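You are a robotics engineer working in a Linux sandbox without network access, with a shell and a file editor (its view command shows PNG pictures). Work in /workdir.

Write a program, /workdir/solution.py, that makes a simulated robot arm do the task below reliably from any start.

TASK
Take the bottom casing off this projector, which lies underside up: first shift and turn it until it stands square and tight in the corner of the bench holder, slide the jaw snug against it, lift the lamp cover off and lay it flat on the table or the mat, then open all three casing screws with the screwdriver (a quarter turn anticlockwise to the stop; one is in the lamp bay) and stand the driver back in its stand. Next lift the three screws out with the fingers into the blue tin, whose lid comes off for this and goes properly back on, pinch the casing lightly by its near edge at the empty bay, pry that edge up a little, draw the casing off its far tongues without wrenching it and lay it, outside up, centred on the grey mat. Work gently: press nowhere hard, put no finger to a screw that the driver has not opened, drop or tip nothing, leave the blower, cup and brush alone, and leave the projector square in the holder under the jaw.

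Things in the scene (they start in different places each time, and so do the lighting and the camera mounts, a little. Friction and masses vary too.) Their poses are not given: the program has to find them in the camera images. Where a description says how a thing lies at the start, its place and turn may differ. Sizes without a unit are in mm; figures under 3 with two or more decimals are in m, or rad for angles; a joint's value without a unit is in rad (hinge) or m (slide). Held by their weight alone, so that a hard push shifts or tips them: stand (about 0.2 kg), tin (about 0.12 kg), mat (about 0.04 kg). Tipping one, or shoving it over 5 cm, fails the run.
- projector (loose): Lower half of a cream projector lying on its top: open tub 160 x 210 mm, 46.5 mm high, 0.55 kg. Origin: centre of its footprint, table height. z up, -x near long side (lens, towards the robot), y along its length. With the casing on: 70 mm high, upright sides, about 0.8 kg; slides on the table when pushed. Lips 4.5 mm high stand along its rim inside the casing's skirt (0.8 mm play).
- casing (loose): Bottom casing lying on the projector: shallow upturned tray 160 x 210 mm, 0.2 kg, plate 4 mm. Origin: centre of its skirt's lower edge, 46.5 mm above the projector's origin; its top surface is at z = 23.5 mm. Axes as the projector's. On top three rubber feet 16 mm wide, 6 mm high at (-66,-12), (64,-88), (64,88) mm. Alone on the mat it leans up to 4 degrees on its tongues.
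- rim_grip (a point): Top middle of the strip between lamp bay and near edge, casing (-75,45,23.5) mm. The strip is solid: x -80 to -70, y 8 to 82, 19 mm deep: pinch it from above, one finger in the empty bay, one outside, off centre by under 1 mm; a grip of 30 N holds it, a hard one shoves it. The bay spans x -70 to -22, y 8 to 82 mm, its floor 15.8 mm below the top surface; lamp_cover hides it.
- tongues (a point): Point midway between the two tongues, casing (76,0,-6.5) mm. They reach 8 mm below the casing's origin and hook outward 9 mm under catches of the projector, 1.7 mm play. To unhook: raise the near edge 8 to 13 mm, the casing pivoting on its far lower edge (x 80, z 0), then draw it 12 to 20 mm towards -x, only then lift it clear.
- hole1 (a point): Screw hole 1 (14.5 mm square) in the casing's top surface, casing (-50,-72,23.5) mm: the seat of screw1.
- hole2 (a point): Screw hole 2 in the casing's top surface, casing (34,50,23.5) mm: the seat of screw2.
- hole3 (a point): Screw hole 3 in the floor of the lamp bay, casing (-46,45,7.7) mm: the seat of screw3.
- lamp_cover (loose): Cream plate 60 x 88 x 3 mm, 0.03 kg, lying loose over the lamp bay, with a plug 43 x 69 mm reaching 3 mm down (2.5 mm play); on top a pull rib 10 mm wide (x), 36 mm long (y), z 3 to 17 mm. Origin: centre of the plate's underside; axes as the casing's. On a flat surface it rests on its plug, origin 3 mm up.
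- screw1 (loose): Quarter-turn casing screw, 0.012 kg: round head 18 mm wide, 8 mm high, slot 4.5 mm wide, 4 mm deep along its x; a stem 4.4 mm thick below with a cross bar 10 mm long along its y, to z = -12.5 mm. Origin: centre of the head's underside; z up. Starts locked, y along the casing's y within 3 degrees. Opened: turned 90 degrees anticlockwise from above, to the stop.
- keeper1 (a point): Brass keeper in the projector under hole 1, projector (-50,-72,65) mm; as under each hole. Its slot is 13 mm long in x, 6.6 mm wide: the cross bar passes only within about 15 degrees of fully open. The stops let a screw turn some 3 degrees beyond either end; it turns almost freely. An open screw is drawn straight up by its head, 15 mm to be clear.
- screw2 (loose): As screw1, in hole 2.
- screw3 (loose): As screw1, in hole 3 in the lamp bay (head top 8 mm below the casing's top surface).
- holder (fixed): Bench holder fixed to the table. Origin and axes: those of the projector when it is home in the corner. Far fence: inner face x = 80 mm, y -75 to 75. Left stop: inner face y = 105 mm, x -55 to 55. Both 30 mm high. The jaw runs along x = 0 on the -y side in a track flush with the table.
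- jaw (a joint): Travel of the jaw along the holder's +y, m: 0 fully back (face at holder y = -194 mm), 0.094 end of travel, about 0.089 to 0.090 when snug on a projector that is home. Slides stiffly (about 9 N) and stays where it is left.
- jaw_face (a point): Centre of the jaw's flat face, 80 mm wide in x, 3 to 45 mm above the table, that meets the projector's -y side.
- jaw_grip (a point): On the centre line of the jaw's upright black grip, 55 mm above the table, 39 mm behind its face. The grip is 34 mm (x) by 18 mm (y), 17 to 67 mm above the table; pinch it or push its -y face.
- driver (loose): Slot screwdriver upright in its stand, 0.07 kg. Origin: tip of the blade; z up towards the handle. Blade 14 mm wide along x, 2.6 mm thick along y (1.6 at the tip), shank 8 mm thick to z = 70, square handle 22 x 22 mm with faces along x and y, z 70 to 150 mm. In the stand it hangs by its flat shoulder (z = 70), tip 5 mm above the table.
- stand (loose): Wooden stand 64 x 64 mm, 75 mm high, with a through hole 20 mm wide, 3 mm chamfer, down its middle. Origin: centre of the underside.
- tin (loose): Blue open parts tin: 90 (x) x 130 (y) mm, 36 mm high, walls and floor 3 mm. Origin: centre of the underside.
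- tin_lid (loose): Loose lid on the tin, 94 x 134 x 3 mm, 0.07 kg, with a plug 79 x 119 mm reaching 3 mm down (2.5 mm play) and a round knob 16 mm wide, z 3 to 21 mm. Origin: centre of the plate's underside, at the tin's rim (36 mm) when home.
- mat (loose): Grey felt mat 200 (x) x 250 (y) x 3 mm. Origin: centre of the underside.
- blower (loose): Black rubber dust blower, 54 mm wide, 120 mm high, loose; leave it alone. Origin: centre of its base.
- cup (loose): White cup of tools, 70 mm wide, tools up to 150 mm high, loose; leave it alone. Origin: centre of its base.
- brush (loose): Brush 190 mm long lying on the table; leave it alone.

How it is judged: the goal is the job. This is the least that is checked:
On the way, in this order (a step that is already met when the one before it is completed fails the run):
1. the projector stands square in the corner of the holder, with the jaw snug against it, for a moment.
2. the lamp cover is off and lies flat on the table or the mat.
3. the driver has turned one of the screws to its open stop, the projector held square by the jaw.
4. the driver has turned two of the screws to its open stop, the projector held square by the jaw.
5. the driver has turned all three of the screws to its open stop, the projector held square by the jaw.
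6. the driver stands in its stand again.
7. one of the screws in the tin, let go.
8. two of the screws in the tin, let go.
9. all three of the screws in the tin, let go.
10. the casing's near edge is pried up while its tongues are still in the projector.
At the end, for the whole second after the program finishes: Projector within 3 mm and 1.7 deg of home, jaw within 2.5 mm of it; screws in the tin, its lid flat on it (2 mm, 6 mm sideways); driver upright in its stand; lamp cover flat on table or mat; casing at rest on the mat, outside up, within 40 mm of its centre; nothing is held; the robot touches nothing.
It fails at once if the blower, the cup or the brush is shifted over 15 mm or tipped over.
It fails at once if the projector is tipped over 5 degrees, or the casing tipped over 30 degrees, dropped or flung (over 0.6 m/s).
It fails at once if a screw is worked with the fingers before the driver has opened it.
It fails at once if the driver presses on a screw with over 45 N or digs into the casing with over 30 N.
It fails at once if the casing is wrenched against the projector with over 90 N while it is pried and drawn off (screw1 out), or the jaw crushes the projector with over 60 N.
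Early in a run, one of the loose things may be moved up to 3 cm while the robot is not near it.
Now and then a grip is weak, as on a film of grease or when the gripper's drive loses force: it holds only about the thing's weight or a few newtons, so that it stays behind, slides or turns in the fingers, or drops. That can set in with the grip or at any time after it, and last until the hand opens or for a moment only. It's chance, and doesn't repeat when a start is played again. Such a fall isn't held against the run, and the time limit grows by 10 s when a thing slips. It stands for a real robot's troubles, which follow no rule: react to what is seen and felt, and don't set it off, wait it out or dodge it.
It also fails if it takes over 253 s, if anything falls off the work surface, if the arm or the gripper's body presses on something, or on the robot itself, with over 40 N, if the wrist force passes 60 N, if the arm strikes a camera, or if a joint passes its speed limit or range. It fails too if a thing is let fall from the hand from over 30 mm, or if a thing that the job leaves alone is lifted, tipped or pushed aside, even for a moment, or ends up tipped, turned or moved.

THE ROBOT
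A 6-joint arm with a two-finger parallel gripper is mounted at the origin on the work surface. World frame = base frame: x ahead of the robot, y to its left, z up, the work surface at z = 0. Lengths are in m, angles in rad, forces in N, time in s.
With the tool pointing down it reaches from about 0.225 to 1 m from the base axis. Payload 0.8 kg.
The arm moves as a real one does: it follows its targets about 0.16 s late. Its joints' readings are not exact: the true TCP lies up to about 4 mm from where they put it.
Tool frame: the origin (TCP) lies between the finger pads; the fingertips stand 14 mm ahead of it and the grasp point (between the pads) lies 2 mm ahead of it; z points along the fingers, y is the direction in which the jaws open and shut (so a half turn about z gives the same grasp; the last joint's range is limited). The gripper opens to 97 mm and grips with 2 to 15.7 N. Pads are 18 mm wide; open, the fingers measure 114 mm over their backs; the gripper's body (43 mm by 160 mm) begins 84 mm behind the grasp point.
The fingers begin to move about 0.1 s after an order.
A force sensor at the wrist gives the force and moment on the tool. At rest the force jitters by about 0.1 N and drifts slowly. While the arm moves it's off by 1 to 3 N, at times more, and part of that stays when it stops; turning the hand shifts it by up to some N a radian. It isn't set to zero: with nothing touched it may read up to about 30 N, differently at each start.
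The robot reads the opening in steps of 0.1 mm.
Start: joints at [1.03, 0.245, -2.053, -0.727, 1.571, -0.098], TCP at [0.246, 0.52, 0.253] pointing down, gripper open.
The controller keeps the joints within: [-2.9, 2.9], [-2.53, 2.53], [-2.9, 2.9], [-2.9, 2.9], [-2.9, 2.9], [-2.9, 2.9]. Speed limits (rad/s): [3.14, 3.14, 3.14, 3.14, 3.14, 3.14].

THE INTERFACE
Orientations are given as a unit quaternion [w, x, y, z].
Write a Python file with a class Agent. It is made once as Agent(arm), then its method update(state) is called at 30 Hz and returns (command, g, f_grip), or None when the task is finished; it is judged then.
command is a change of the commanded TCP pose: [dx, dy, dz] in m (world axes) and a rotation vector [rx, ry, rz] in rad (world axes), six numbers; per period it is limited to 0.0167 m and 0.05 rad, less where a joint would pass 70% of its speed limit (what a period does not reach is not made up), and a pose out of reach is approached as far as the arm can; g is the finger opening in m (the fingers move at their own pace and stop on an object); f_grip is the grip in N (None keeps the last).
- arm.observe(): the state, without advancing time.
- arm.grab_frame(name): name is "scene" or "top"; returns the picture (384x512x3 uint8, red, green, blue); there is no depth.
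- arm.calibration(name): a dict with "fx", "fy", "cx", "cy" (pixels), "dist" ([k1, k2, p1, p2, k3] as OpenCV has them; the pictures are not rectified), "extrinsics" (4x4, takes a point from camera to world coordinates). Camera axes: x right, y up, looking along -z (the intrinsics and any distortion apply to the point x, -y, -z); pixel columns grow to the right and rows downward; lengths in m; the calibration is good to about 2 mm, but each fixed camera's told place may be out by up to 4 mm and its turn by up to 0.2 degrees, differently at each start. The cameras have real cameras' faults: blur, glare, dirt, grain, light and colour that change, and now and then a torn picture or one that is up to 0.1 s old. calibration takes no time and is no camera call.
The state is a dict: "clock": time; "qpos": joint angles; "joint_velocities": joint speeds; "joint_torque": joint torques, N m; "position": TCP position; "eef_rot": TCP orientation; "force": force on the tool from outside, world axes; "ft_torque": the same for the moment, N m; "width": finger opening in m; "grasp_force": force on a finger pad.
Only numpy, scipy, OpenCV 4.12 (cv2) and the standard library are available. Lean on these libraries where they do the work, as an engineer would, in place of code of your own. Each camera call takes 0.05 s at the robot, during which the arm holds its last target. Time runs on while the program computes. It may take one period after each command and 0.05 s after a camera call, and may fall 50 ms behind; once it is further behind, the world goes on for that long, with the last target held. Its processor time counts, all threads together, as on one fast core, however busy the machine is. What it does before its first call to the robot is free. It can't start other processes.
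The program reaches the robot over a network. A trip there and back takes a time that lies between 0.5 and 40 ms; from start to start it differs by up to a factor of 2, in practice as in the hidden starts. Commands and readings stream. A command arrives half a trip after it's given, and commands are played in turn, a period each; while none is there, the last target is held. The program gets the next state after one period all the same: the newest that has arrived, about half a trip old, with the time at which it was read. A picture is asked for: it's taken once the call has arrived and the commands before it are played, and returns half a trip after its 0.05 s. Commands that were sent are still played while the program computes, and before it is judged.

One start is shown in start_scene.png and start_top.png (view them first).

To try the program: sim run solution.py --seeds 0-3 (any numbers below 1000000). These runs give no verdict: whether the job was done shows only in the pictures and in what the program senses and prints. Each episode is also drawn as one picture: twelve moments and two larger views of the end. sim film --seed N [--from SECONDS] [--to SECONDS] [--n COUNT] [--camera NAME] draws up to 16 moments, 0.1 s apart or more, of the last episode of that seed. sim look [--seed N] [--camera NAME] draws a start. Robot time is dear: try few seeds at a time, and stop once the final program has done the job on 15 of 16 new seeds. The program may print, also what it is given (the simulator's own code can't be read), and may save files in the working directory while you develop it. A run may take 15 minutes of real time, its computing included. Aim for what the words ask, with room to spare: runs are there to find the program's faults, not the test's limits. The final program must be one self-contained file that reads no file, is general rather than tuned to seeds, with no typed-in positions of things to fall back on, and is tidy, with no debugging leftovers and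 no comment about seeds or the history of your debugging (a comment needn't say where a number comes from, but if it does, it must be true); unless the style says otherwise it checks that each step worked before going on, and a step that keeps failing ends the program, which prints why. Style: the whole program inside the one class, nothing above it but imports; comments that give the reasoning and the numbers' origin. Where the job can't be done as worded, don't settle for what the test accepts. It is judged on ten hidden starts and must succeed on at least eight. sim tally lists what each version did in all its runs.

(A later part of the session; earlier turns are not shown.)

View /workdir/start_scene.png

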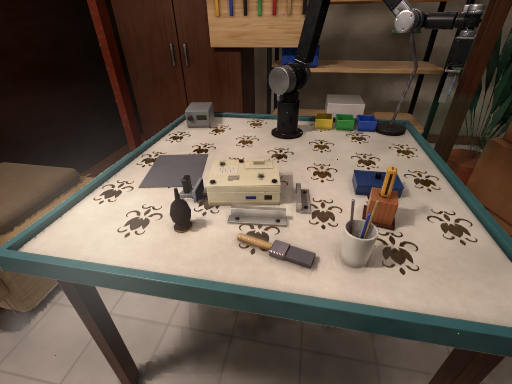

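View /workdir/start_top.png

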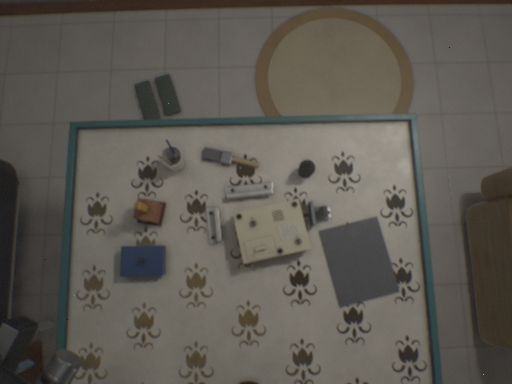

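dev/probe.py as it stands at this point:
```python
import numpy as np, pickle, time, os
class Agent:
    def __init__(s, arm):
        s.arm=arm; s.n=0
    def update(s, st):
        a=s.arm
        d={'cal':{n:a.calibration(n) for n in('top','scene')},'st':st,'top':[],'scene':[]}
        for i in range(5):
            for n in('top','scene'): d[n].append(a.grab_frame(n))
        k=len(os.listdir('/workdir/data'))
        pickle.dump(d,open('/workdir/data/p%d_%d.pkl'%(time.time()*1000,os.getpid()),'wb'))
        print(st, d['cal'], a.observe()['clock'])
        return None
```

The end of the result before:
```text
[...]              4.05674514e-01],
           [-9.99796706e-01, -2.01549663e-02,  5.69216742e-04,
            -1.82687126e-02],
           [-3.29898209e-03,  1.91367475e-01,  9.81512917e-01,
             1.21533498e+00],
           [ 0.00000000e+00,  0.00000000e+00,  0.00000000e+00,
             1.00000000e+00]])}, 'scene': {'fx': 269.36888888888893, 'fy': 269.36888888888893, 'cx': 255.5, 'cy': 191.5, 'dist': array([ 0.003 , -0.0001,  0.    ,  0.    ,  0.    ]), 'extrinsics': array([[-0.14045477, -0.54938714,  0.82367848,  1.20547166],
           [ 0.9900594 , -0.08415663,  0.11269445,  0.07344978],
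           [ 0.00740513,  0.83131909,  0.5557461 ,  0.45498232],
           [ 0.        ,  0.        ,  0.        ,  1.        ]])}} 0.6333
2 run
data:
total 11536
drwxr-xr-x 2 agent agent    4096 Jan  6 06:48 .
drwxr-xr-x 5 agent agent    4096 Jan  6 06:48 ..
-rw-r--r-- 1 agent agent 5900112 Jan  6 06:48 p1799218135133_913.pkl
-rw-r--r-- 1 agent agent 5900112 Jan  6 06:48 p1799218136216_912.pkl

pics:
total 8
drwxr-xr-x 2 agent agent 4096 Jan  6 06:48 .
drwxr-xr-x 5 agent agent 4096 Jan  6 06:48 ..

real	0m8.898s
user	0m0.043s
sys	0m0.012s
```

```bash
cd /workdir; sed -i "s/print(st, d\['cal'\], a.observe()\['clock'\])/print(d['cal']['top']['extrinsics'][0,3])/" dev/probe.py; sim run dev/probe.py --seeds 2-15 > dev/probe.log; grep -A3 seed dev/probe.log | grep -v peaks | tr '\n' ' '; 
python3 - <<'E'
import pickle,glob,re,os,cv2,numpy as np
log=open('dev/probe.log').read()
m={round(float(b),6):int(a) for a,b in re.findall(r'seed (\d+):.*?printed:\s+([\d.]+)',log,re.S)}
m[0.420707]=0;m[0.405675]=1
for f in glob.glob('data/p*.pkl'):
    d=pickle.load(open(f,'rb')); os.rename(f,'data/s%d.pkl'%m[round(d['cal']['top']['extrinsics'][0,3],6)])
D=[pickle.load(open('data/s%d.pkl'%i,'rb')) for i in range(16)]
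for n in('top','scene'):
    cv2.imwrite(n+'.png',np.vstack([np.hstack([D[r*4+c][n][0][:,:,::-1] for c in range(4)]) for r in range(4)]))
E
```

View /workdir/top.png

View /workdir/scene.png

```text
seed 2: ran (1.97 s)   printed:     0.41535062472742706 seed 3: ran (1.96 s)   printed:     0.42861306284896233 seed 4: ran (2.0 s)   printed:     0.4063204424170803 seed 5: ran (1.96 s)   printed:     0.4145893317073808 seed 6: ran (2.05 s)   printed:     0.4426403255013233 seed 7: ran (1.94 s)   printed:     0.402973613290284 seed 8: ran (1.97 s)   printed:     0.4366331195152541 seed 9: ran (1.95 s)   printed:     0.4137357944800418 seed 10: ran (1.98 s)   printed:     0.44129115715349476 seed 11: ran (2.04 s)   printed:     0.41268833652329406 seed 12: ran (1.95 s)   printed:     0.4252777813368593 seed 13: ran (1.96 s)   printed:     0.43895247736902165 seed 14: ran (2.06 s)   printed:     0.43608432770383543 seed 15: ran (1.96 s)   printed:     0.41095722264545786
```

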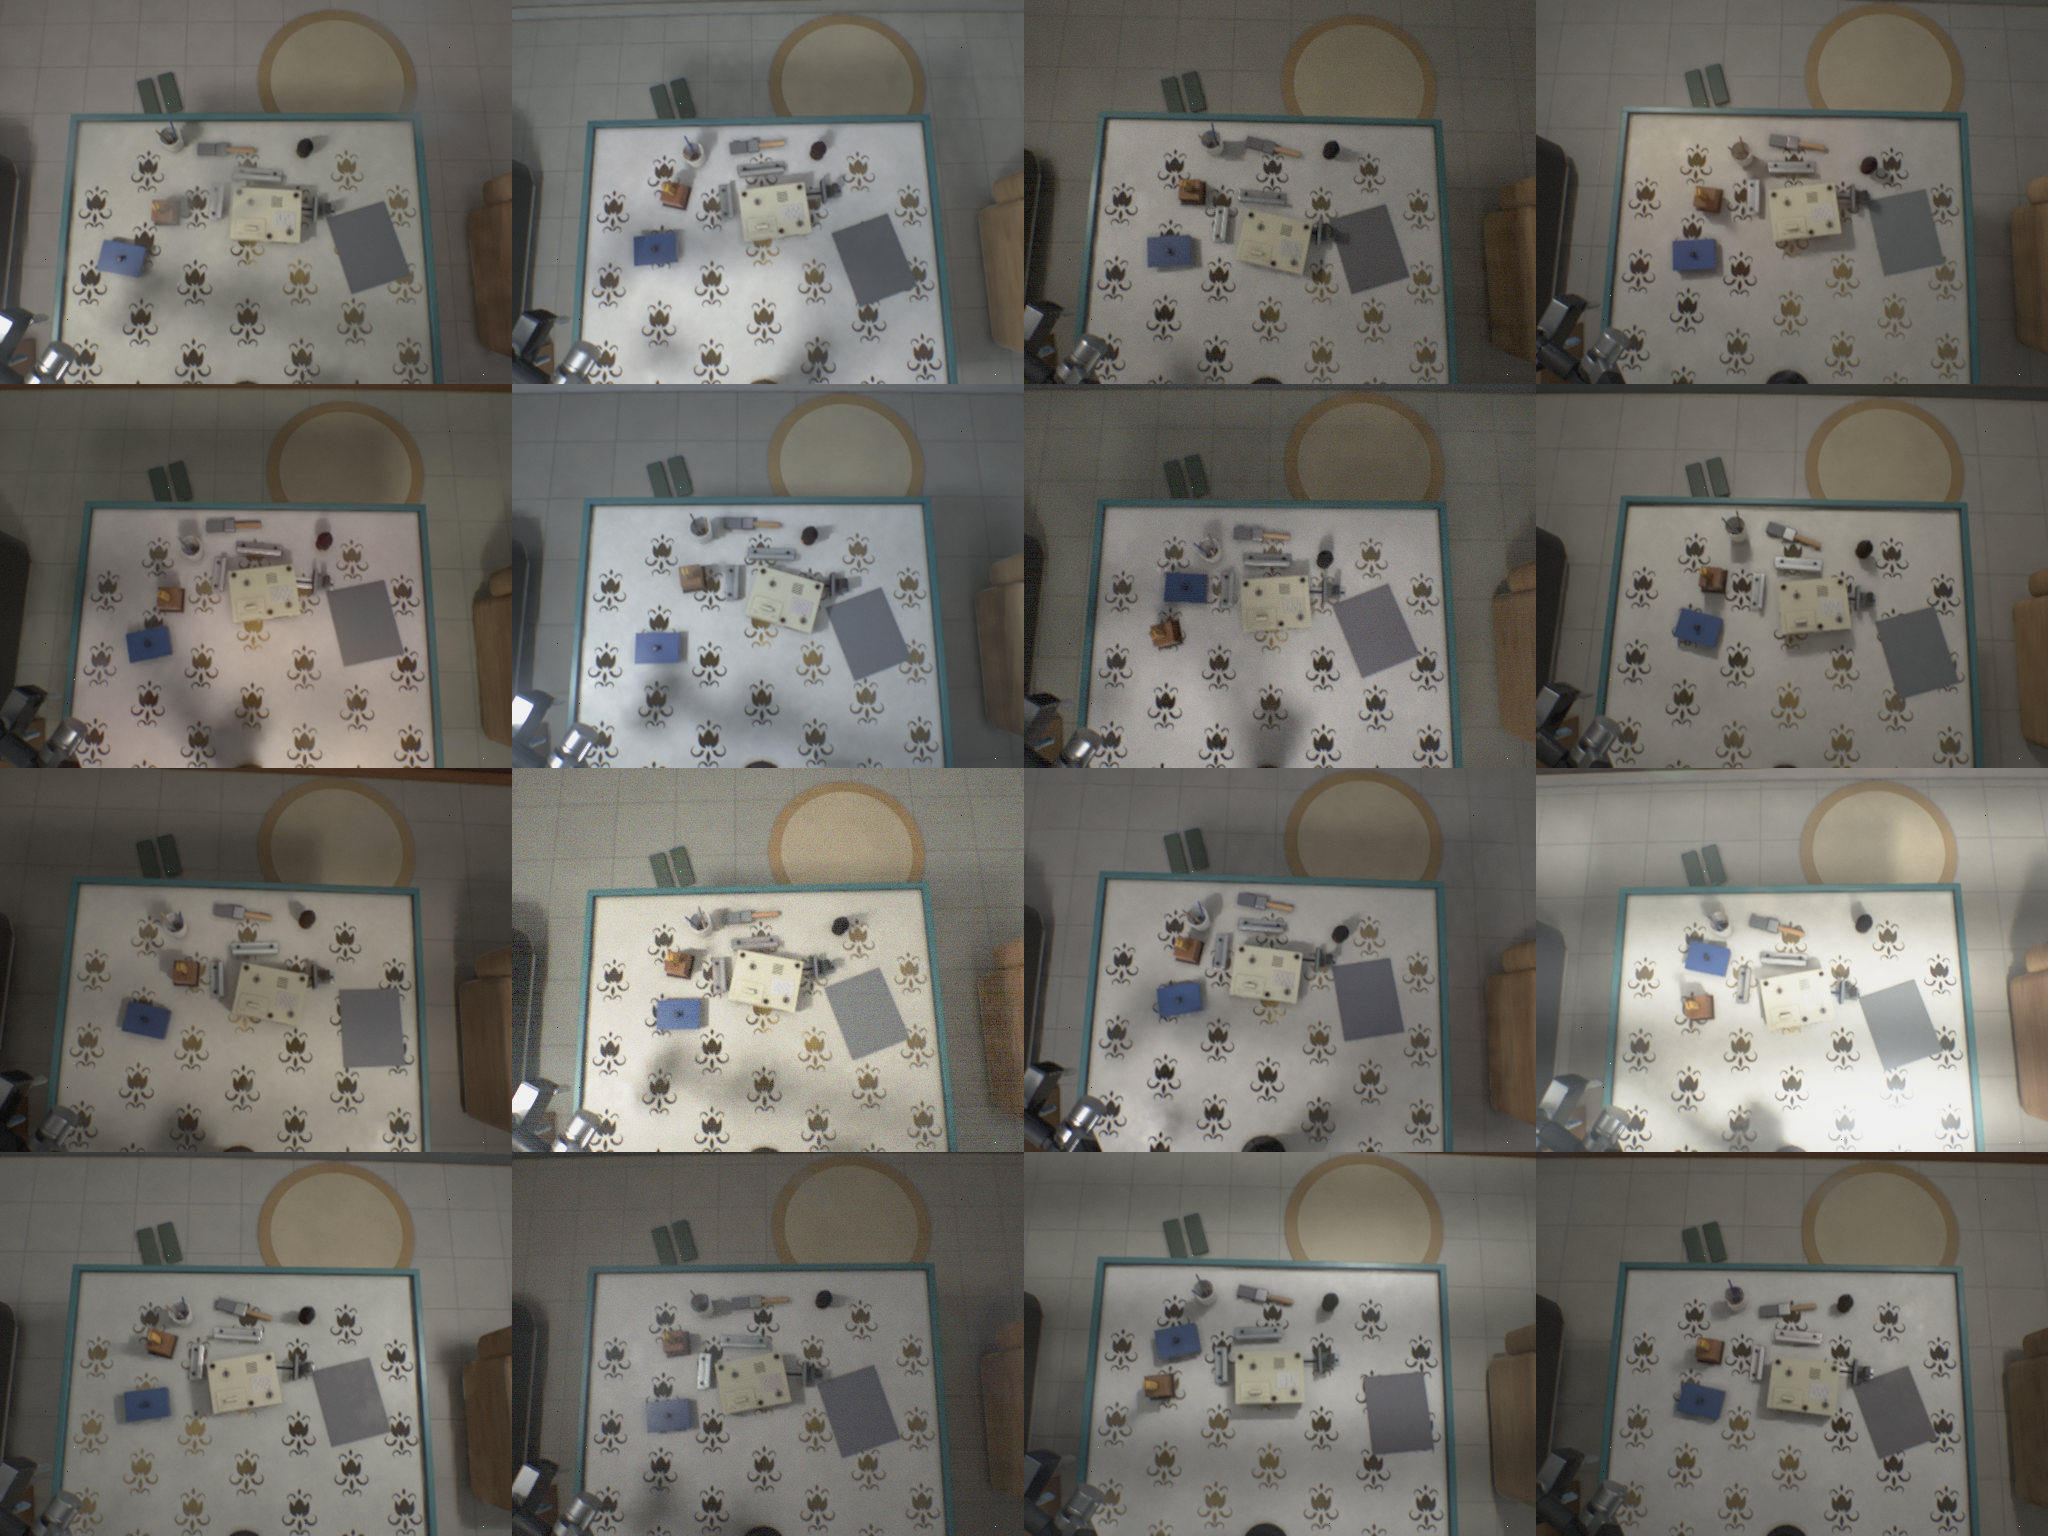

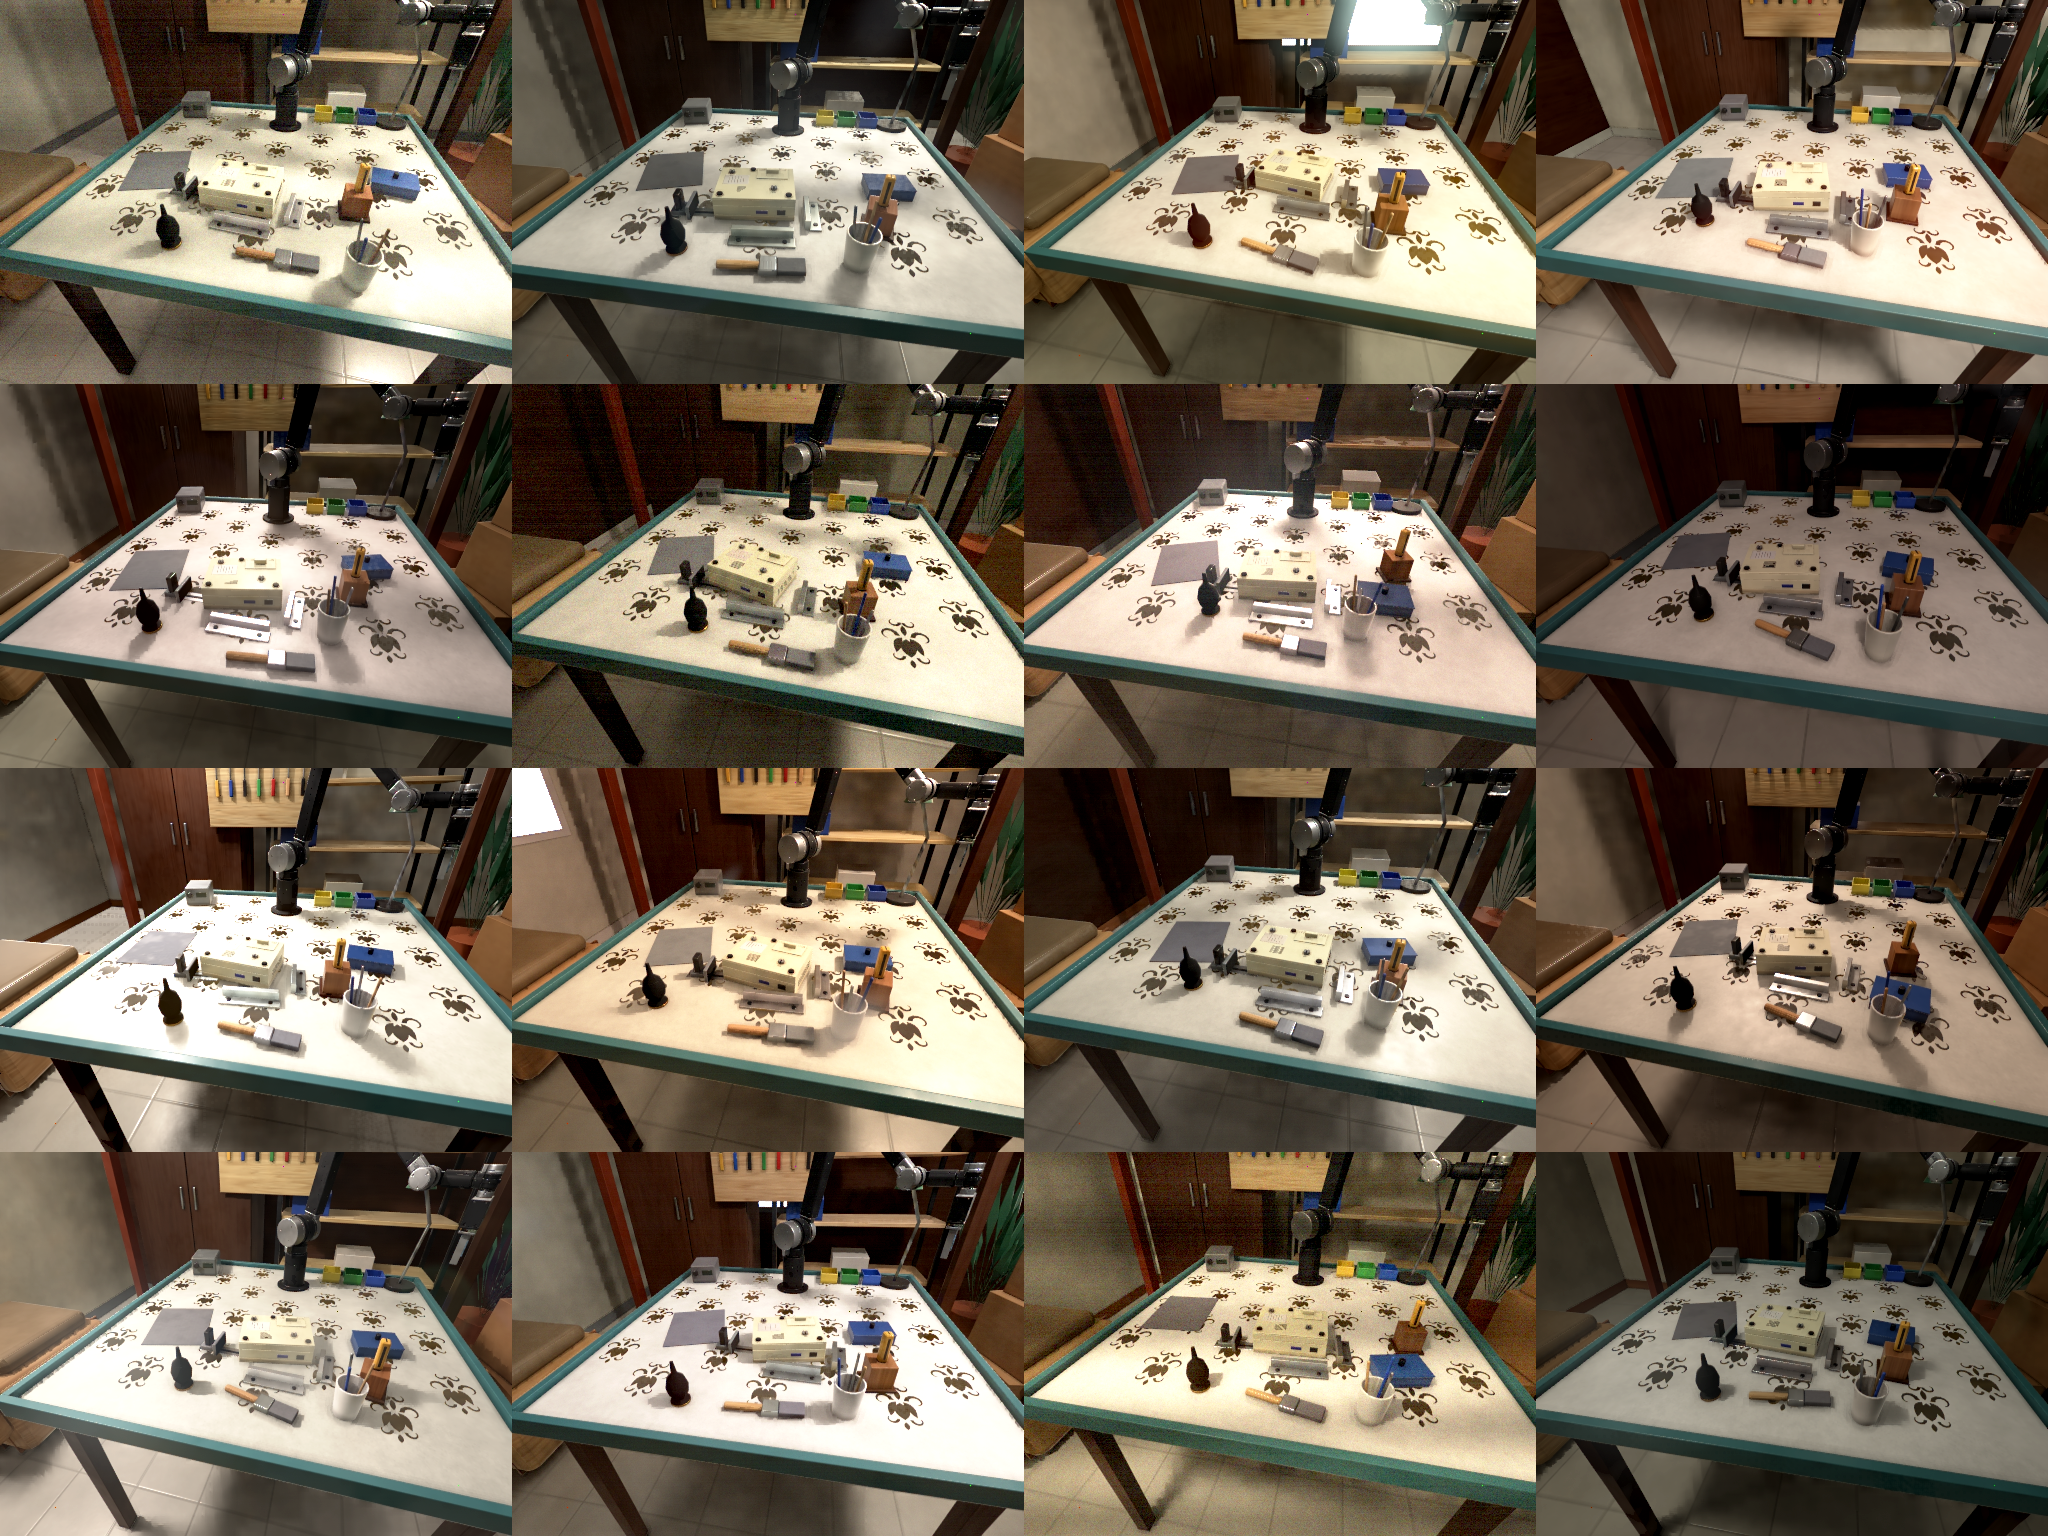

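```bash
cd /workdir; cat > dev/lib.py <<'E'
import pickle,cv2,numpy as np
def load(i): return pickle.load(open('/workdir/data/s%d.pkl'%i,'rb'))
def proj(c,P):
    E=np.linalg.inv(c['extrinsics']); p=P@E[:3,:3].T+E[:3,3]
    x=p[...,0]/-p[...,2]; y=p[...,1]/p[...,2]
    k1,k2,p1,p2,k3=c['dist']; r=x*x+y*y; f=1+r*(k1+r*(k2+r*k3))
    return np.stack([c['fx']*(x*f+2*p1*x*y+p2*(r+2*x*x))+c['cx'],c['fy']*(y*f+p1*(r+2*y*y)+2*p2*x*y)+c['cy']],-1)
def ortho(c,img,z,x0,x1,y0,y1,res):
    X,Y=np.meshgrid(np.arange(x1,x0,-res),np.arange(y1,y0,-res),indexing='ij')
    uv=proj(c,np.stack([X,Y,X*0+z],-1)).astype(np.float32)
    return cv2.remap(img,uv[...,0],uv[...,1],cv2.INTER_CUBIC)
def avg(d,n): return np.mean(d[n],0).astype(np.float32)
E
python3 - <<'E'
import sys;sys.path.insert(0,'dev')
from lib import *
rows=[]
for i in (1,4,9,11,13,14):
    d=load(i); o=ortho(d['cal']['top'],avg(d,'top'),0.03,0.28,0.8,-0.5,0.45,0.001)
    rows.append(np.clip(o*255/np.percentile(o,99.5),0,255))
cv2.imwrite('z.png',np.vstack([np.hstack(rows[k:k+2]) for k in(0,2,4)])[:,:,::-1])
E
```

View /workdir/z.png

```text
[ WARN:0@0.646] global loadsave.cpp:1063 imwrite_ Unsupported depth image for selected encoder is fallbacked to CV_8U.
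```

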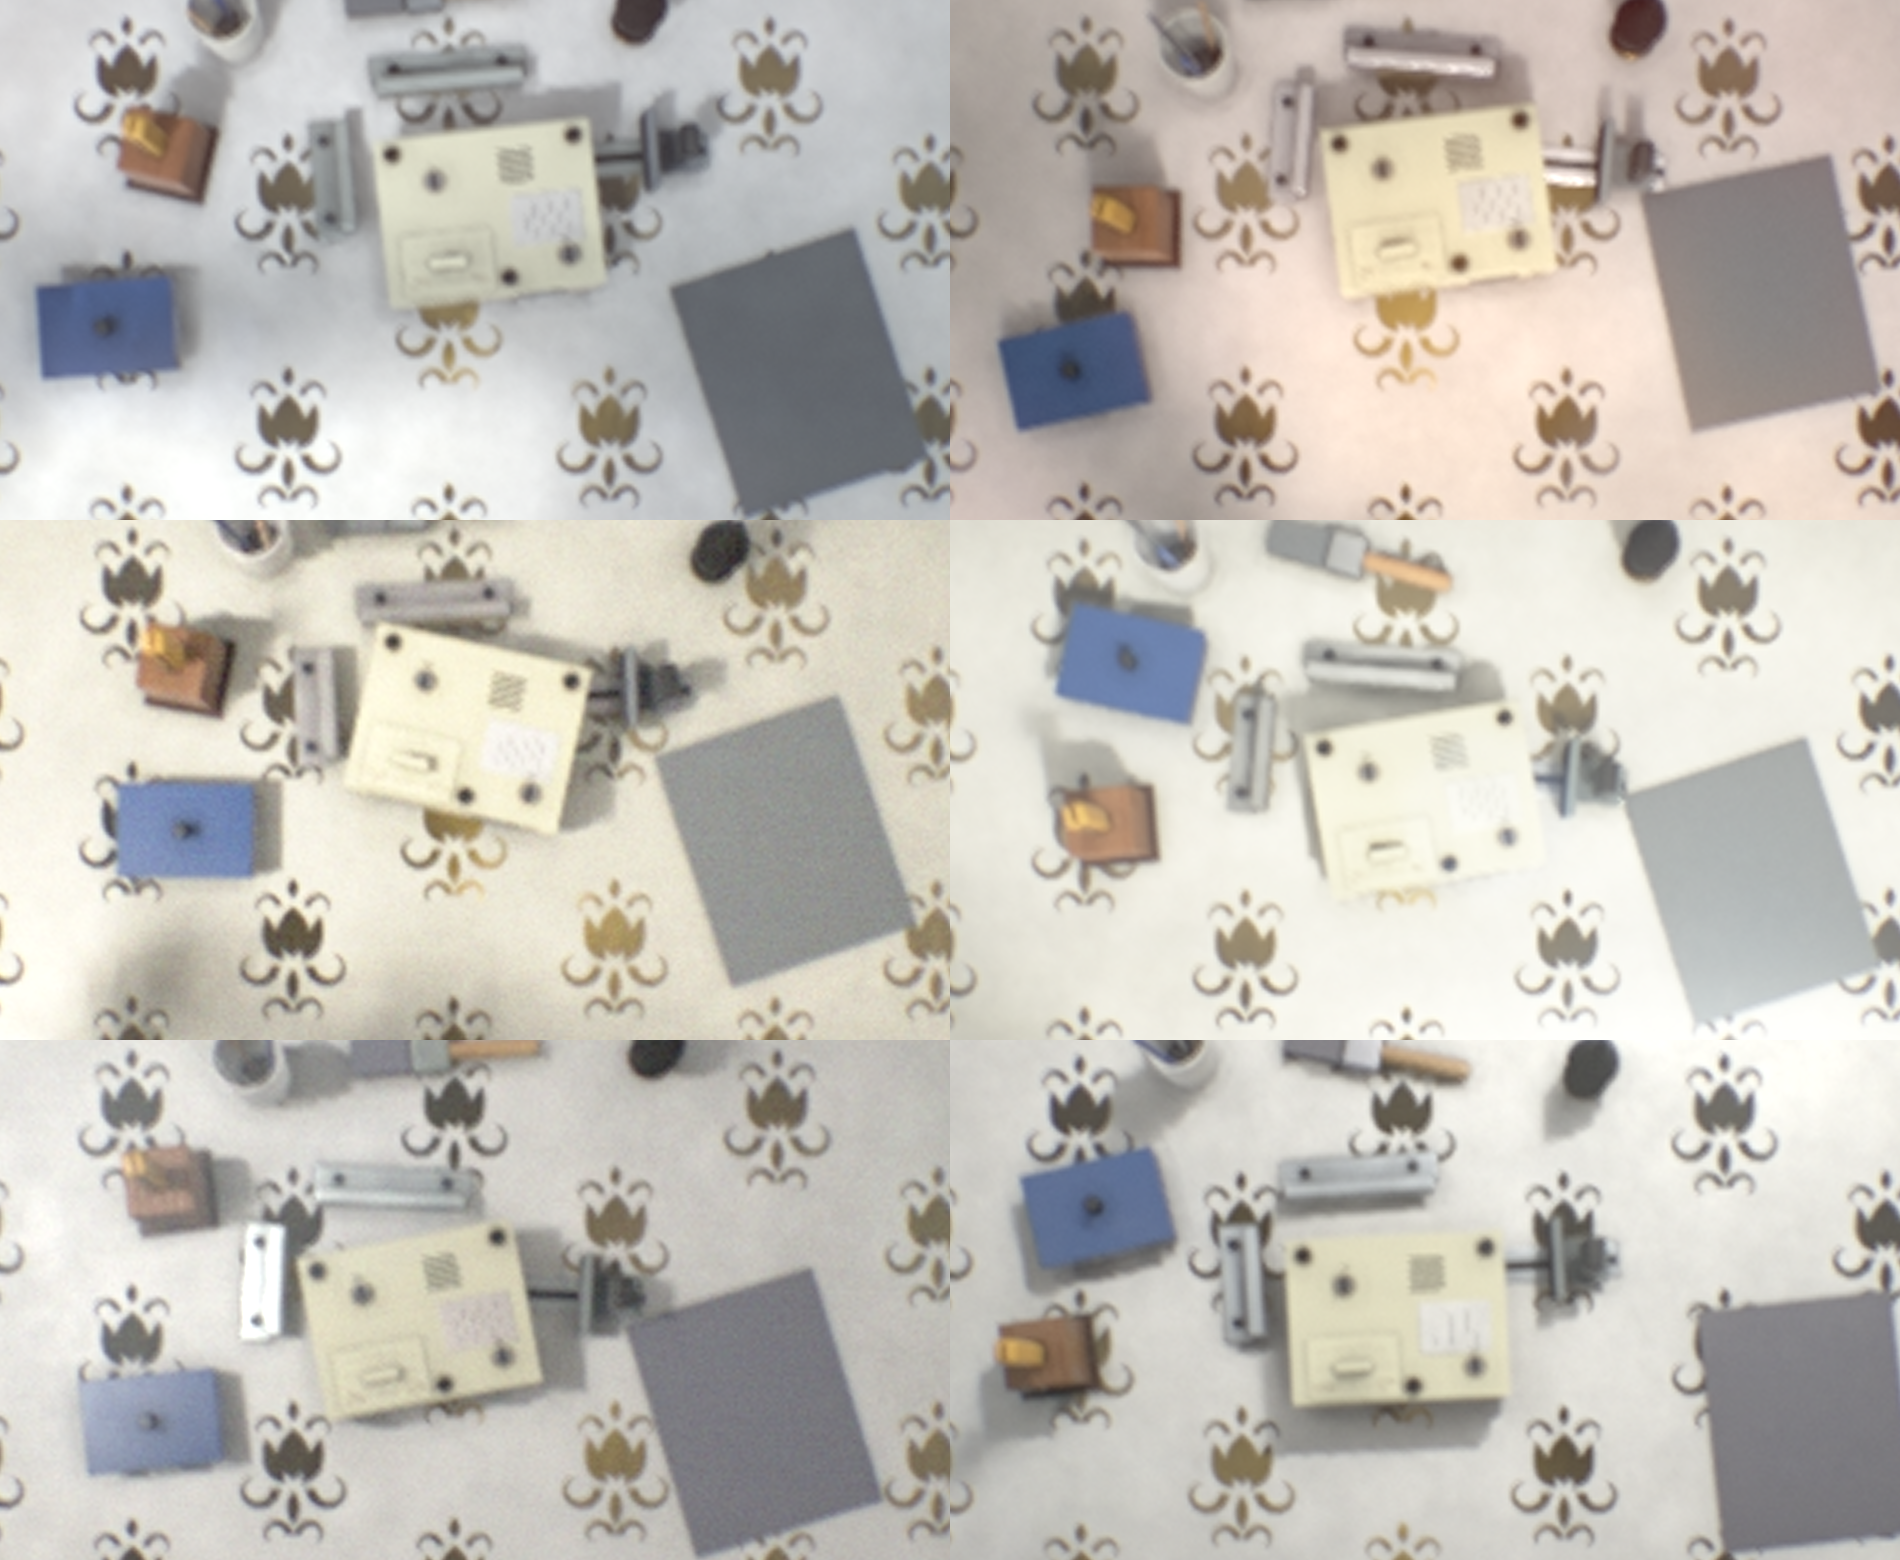

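```bash
cd /workdir; python3 - <<'E'
import sys;sys.path.insert(0,'dev')
from lib import *
T=[]
for i in range(16):
    d=load(i); o=ortho(d['cal']['top'],avg(d,'top'),0.145,0.3,0.75,0.15,0.5,0.001)
    s=(o[...,0]+o[...,1]-2*o[...,2])/(o.sum(-1)+30); s=cv2.GaussianBlur(s*(o[...,1]/o[...,1].mean()),(0,0),6)
    r,c=np.unravel_index(s.argmax(),s.shape); x,y=.75-r*.001,.5-c*.001
    print(i,x,y)
    a=ortho(d['cal']['top'],avg(d,'top'),0.155,x-.06,x+.0599,y-.08,y+.0399,0.0005)[:240,:240]
    u,v=proj(d['cal']['scene'],np.array([x,y,.09]))
    b=cv2.resize(cv2.getRectSubPix(avg(d,'scene')[...,:].astype(np.uint8),(60,80),(u,v)),(240,320),interpolation=cv2.INTER_CUBIC).astype(np.float32)
    T.append(np.vstack([np.clip(k*255/np.percentile(k,99),0,255) for k in(a,b)]))
cv2.imwrite('z.png',np.vstack([np.hstack(T[k:k+8]) for k in(0,8)])[:,:,::-1].astype(np.uint8))
E
```

View /workdir/z.png

```text
0 0.588 0.257
1 0.645 0.281
2 0.651 0.257
3 0.605 0.27
4 0.571 0.258
5 0.637 0.21599999999999997
6 0.461 0.321
7 0.632 0.249
8 0.602 0.181
9 0.652 0.264
10 0.653 0.264
11 0.494 0.28600000000000003
12 0.646 0.268
13 0.653 0.28200000000000003
14 0.485 0.346
15 0.613 0.256
```

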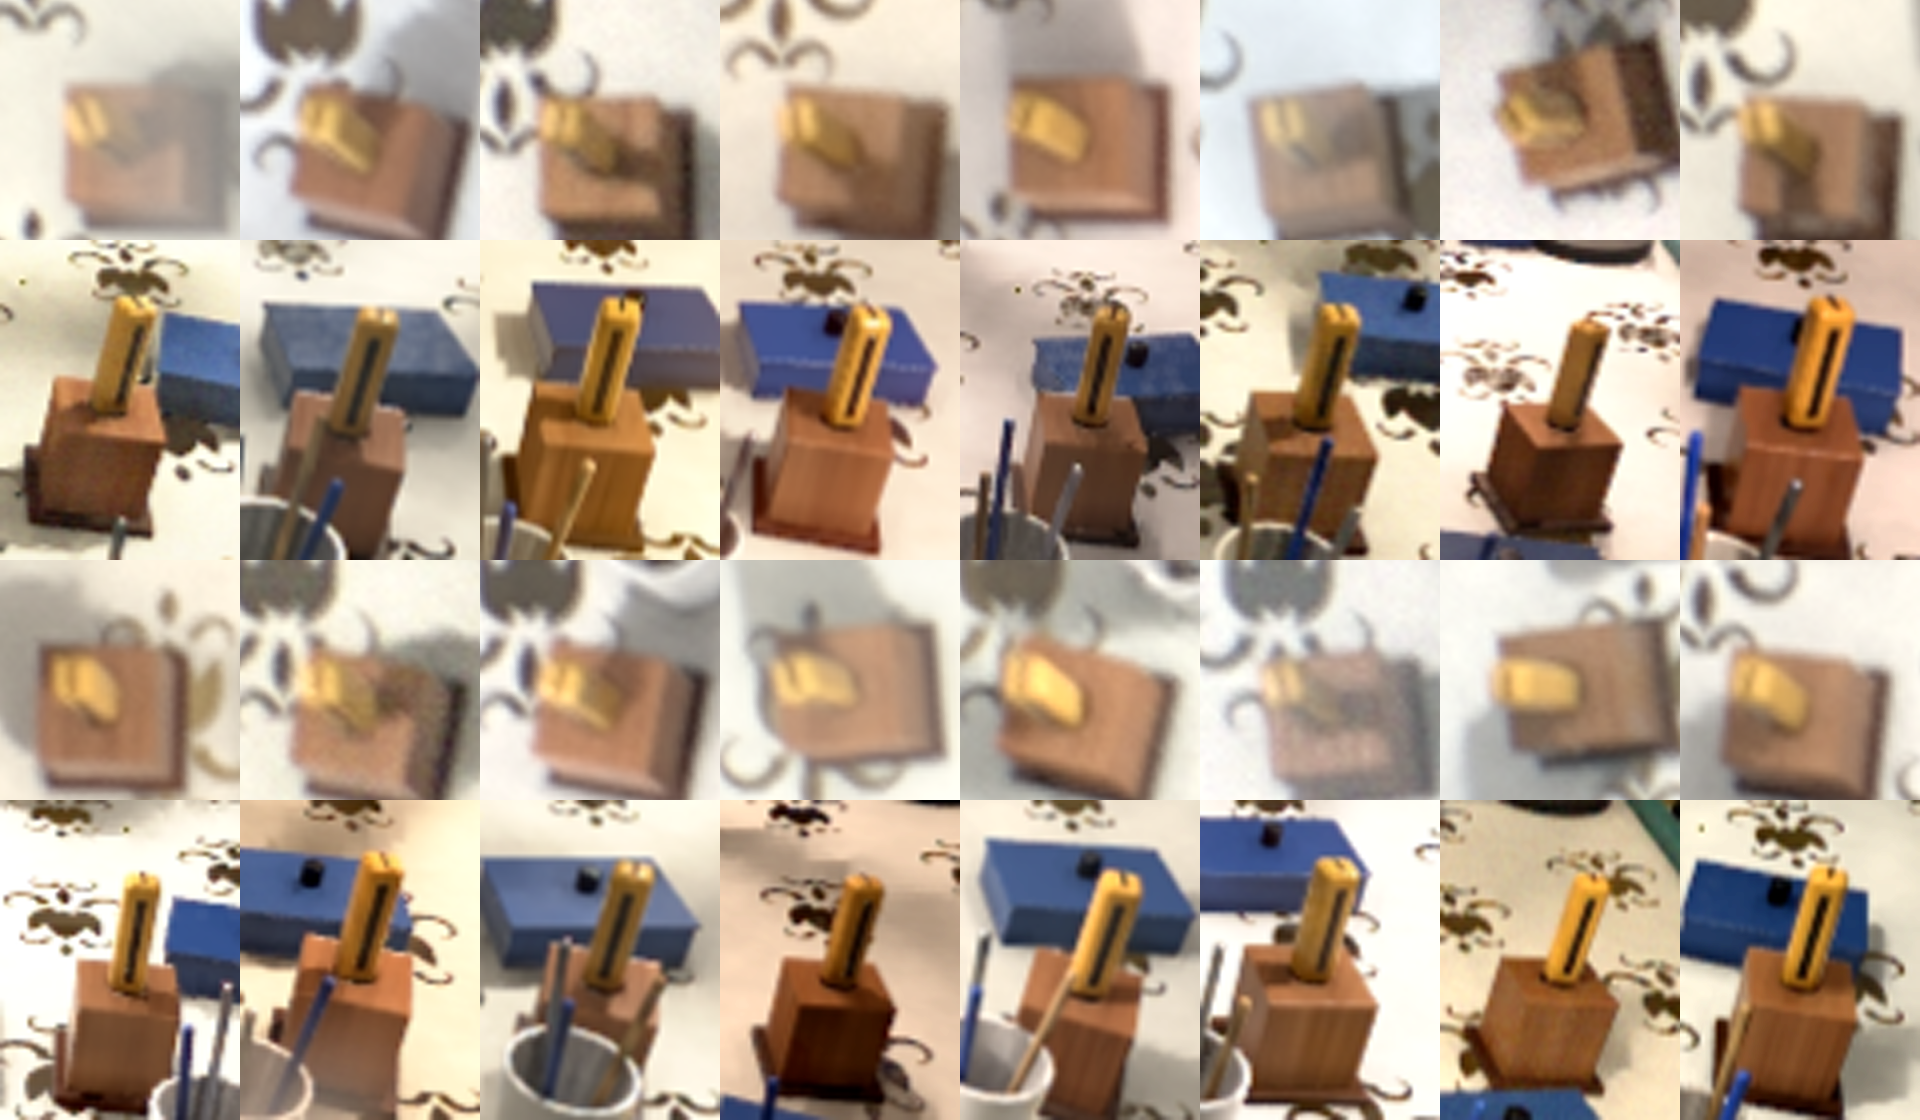

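```bash
cd /workdir; cat > dev/v1.py <<'E'
import sys;sys.path.insert(0,'dev')
from lib import *
from scipy import ndimage as ndi, optimize as opt
import time
R=.002
def rot(a): return np.array([[np.cos(a),-np.sin(a)],[np.sin(a),np.cos(a)]])
def plan(c,img,z,res=R):
    X,Y=np.meshgrid(np.arange(.15,.9,res),np.arange(-.55,.55,res),indexing='ij')
    uv=proj(c,np.stack([X,Y,X*0+z],-1)).astype(np.float32)
    return cv2.remap(img,uv[...,0],uv[...,1],cv2.INTER_CUBIC,borderMode=cv2.BORDER_REPLICATE)
O=np.array([.15,-.55])
def spotmap(c,img,z,r):
    g=np.log(plan(c,img.mean(-1),z).clip(0)+10)
    s=cv2.GaussianBlur(g,(0,0),r*.35/R)
    ring=np.array([ndi.shift(s,np.round(1.6*r/R*np.array([np.cos(a),np.sin(a)])),order=0,mode='nearest') for a in np.arange(12)*np.pi/6])
    return np.sort(ring,0)[1]-s, cv2.GaussianBlur(g,(0,0),r*1.0/R)-cv2.GaussianBlur(g,(0,0),r*.5/R)
def samp(m,p): return ndi.map_coordinates(m,np.moveaxis((p-O)/R,-1,0),order=1)
def find(c,img,pts,z,r,ok=lambda p,a:True):
    m,dog=spotmap(c,img,z,r)
    pk=np.argwhere((m==ndi.maximum_filter(m,5))&(m>.03))*R+O
    d=pk[None]-pk[:,None]; L=np.hypot(*(pts[1]-pts[0]))
    best=[]
    for i,j in np.argwhere(abs(np.hypot(d[...,0],d[...,1])-L)<.006):
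        a=np.arctan2(*d[i,j,::-1])-np.arctan2(*(pts[1]-pts[0])[::-1]); a=(a+np.pi)%(2*np.pi)-np.pi
        p=(pk[i]+pk[j])/2-rot(a)@(pts[0]+pts[1])/2
        if ok(p,a):
            v=samp(m,p+pts@rot(a).T); best.append((np.sqrt(v.clip(0)).mean()**2,p[0],p[1],a))
    best.sort(reverse=True)
    f=lambda q:-ndi.map_coordinates(dog,((q[:2]+pts@rot(q[2]*10).T-O)/R).T,order=3,prefilter=False).sum()
    q=np.array(best[0][1:])/[1,1,10]
    q=opt.minimize(f,q,method='Nelder-Mead',options=dict(initial_simplex=np.vstack([q,q+.001*np.eye(3)]),xatol=2e-5,fatol=1)).x*[1,1,10]
    return q,[round(b[0],2) for b in best[:3]],len(pk),dog
if __name__=='__main__':
  P=np.array([(64,-88),(64,88),(-66,-12),(-50,-72),(34,50)])/1e3
  H=np.array([(103,-54),(103,54),(-38,128),(38,128)])/1e3
  acc=[];tiles=[]
  for i in range(16):
    d=load(i);c=d['cal']['top'];img=avg(d,'top');t=time.time()
    q,b,n,_=find(c,img,P,.076,.008)
    h,b2,n2,dog=find(c,img,H,.008,.006,lambda p,a:np.hypot(*(p-q[:2]))<.1 and abs(a-q[2])<.6)
    res=[]
    for p in H:
        w=h[:2]+rot(h[2])@p
        r=opt.minimize(lambda x:-ndi.map_coordinates(dog,((x-O)/R)[:,None],order=3,prefilter=False)[0],w,method='Nelder-Mead',options=dict(initial_simplex=[w,w+[.001,0],w+[0,.001]],xatol=1e-5)).x
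        res.append(rot(-h[2])@(r-h[:2]))
    acc.append(res)
    print(i,q.round(4),b,n,'|',h.round(4),b2,n2,'rel',(rot(-h[2])@(q[:2]-h[:2])*1e3).round(),np.degrees(q[2]-h[2]).round(1),round(time.time()-t,2))
    g=np.stack(np.meshgrid(np.arange(.14,-.1,-.0005),np.arange(.16,-.3,-.0005),indexing='ij'),-1)@rot(h[2]).T+h[:2]
    uv=proj(c,np.dstack([g,g[...,0]*0+.03])).astype(np.float32); o=cv2.remap(img,uv[...,0],uv[...,1],cv2.INTER_CUBIC); tiles.append(o/np.median(o,axis=(0,1))*170)
  print(np.median(acc,0)*1e3,np.std(acc,0)*1e3)
  cv2.imwrite('z.png',np.vstack([np.median(tiles,0),tiles[4]]).clip(0,255).astype(np.uint8)[:,:,::-1])
E
python3 dev/v1.py
```

View /workdir/z.png

```text
0 [ 0.5738 -0.0623 -0.0662] [np.float32(0.42), np.float32(0.11), np.float32(0.1)] 331 | [ 0.6163 -0.0284 -0.0836] [np.float32(0.06), np.float32(0.05), np.float32(0.03)] 332 rel [-40. -37.] 1.0 0.34
1 [ 0.5825 -0.0382  0.108 ] [np.float32(0.58), np.float32(0.12), np.float32(0.11)] 317 | [ 0.6375 -0.0042  0.0837] [np.float32(0.13), np.float32(0.09), np.float32(0.04)] 352 rel [-58. -29.] 1.4 0.3
2 [ 0.491  -0.0133 -0.2004] [np.float32(0.61), np.float32(0.18), np.float32(0.13)] 358 | [ 0.5417  0.0364 -0.074 ] [np.float32(0.13), np.float32(0.05), np.float32(0.04)] 361 rel [-47. -53.] -7.2 0.35
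3 [ 0.5637 -0.0436  0.1484] [np.float32(0.52), np.float32(0.11), np.float32(0.08)] 300 | [0.6205 0.     0.0157] [np.float32(0.1), np.float32(0.04), np.float32(0.04)] 319 rel [-57. -43.] 7.6 0.29
4 [ 0.5952 -0.0376  0.1298] [np.float32(0.51), np.float32(0.13), np.float32(0.1)] 314 | [ 0.6566 -0.0122 -0.0738] [np.float32(0.13), np.float32(0.07), np.float32(0.05)] 351 rel [-59. -30.] 11.7 0.28
5 [ 0.5626 -0.078  -0.295 ] [np.float32(0.58), np.float32(0.12), np.float32(0.12)] 319 | [ 0.6233 -0.0356 -0.0419] [np.float32(0.15), np.float32(0.06), np.float32(0.03)] 352 rel [-59. -45.] -14.5 0.28
6 [ 0.5648 -0.02    0.0807] [np.float32(0.65), np.float32(0.15), np.float32(0.13)] 346 | [ 0.5681 -0.0221 -0.3374] [np.float32(0.14), np.float32(0.11), np.float32(0.08)] 365 rel [-4.  1.] 24.0 0.29
7 [ 0.5497 -0.0763  0.1177] [np.float32(0.61), np.float32(0.16), np.float32(0.16)] 295 | [ 0.5947 -0.0193 -0.0434] [np.float32(0.15), np.float32(0.08), np.float32(0.05)] 328 rel [-43. -59.] 9.2 0.28
8 [ 0.5388 -0.0827 -0.1703] [np.float32(0.56), np.float32(0.13), np.float32(0.11)] 310 | [ 0.5946 -0.0371  0.054 ] [np.float32(0.19), np.float32(0.07), np.float32(0.05)] 336 rel [-58. -42.] -12.9 0.24
9 [ 0.5868 -0.0173 -0.2169] [np.float32(0.61), np.float32(0.12), np.float32(0.1)] 373 | [0.6256 0.0131 0.0496] [np.float32(0.13), np.float32(0.07), np.float32(0.05)] 366 rel [-40. -28.] -15.3 0.25
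10 [ 0.58    0.0071 -0.1086] [np.float32(0.65), np.float32(0.13), np.float32(0.13)] 364 | [ 0.6495  0.0378 -0.0638] [np.float32(0.12), np.float32(0.06), np.float32(0.05)] 366 rel [-67. -35.] -2.6 0.35
11 [ 0.5179 -0.025   0.1689] [np.float32(0.45), np.float32(0.1), np.float32(0.06)] 271 | [ 0.5613  0.0273 -0.0776] [np.float32(0.14), np.float32(0.03), np.float32(0.01)] 295 rel [-39. -56.] 14.1 0.24
12 [0.5221 0.0082 0.1619] [np.float32(0.56), np.float32(0.15), np.float32(0.12)] 308 | [ 0.5882  0.0395 -0.0579] [np.float32(0.11), np.float32(0.07), np.float32(0.03)] 334 rel [-64. -35.] 12.6 0.25
13 [0.5179 0.0288 0.1867] [np.float32(0.48), np.float32(0.1), np.float32(0.09)] 304 | [ 0.557   0.0663 -0.0449] [np.float32(0.09), np.float32(0.05), np.float32(0.05)] 334 rel [-37. -39.] 13.3 0.24
14 [0.5191 0.0021 0.0476] [np.float32(0.53), np.float32(0.13), np.float32(0.11)] 301 | [0.5701 0.0366 0.0744] [np.float32(0.17), np.float32(0.05), np.float32(0.04)] 314 rel [-53. -31.] -1.5 0.19
15 [ 0.4982 -0.0434 -0.1061] [np.float32(0.54), np.float32(0.11), np.float32(0.11)] 308 | [ 0.5681 -0.0169 -0.071 ] [np.float32(0.18), np.float32(0.07), np.float32(0.05)] 342 rel [-68. -31.] -2.0 0.25
[[104.23318903 -56.70492742]
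 [104.62577122  52.93103842]
 [-41.72625292 130.61309497]
 [ 37.96424965 130.387022  ]] [[0.84677871 0.98799202]
 [0.44651923 0.62062132]
 [0.45315391 0.73419551]
 [4.46596708 6.80149307]]
```

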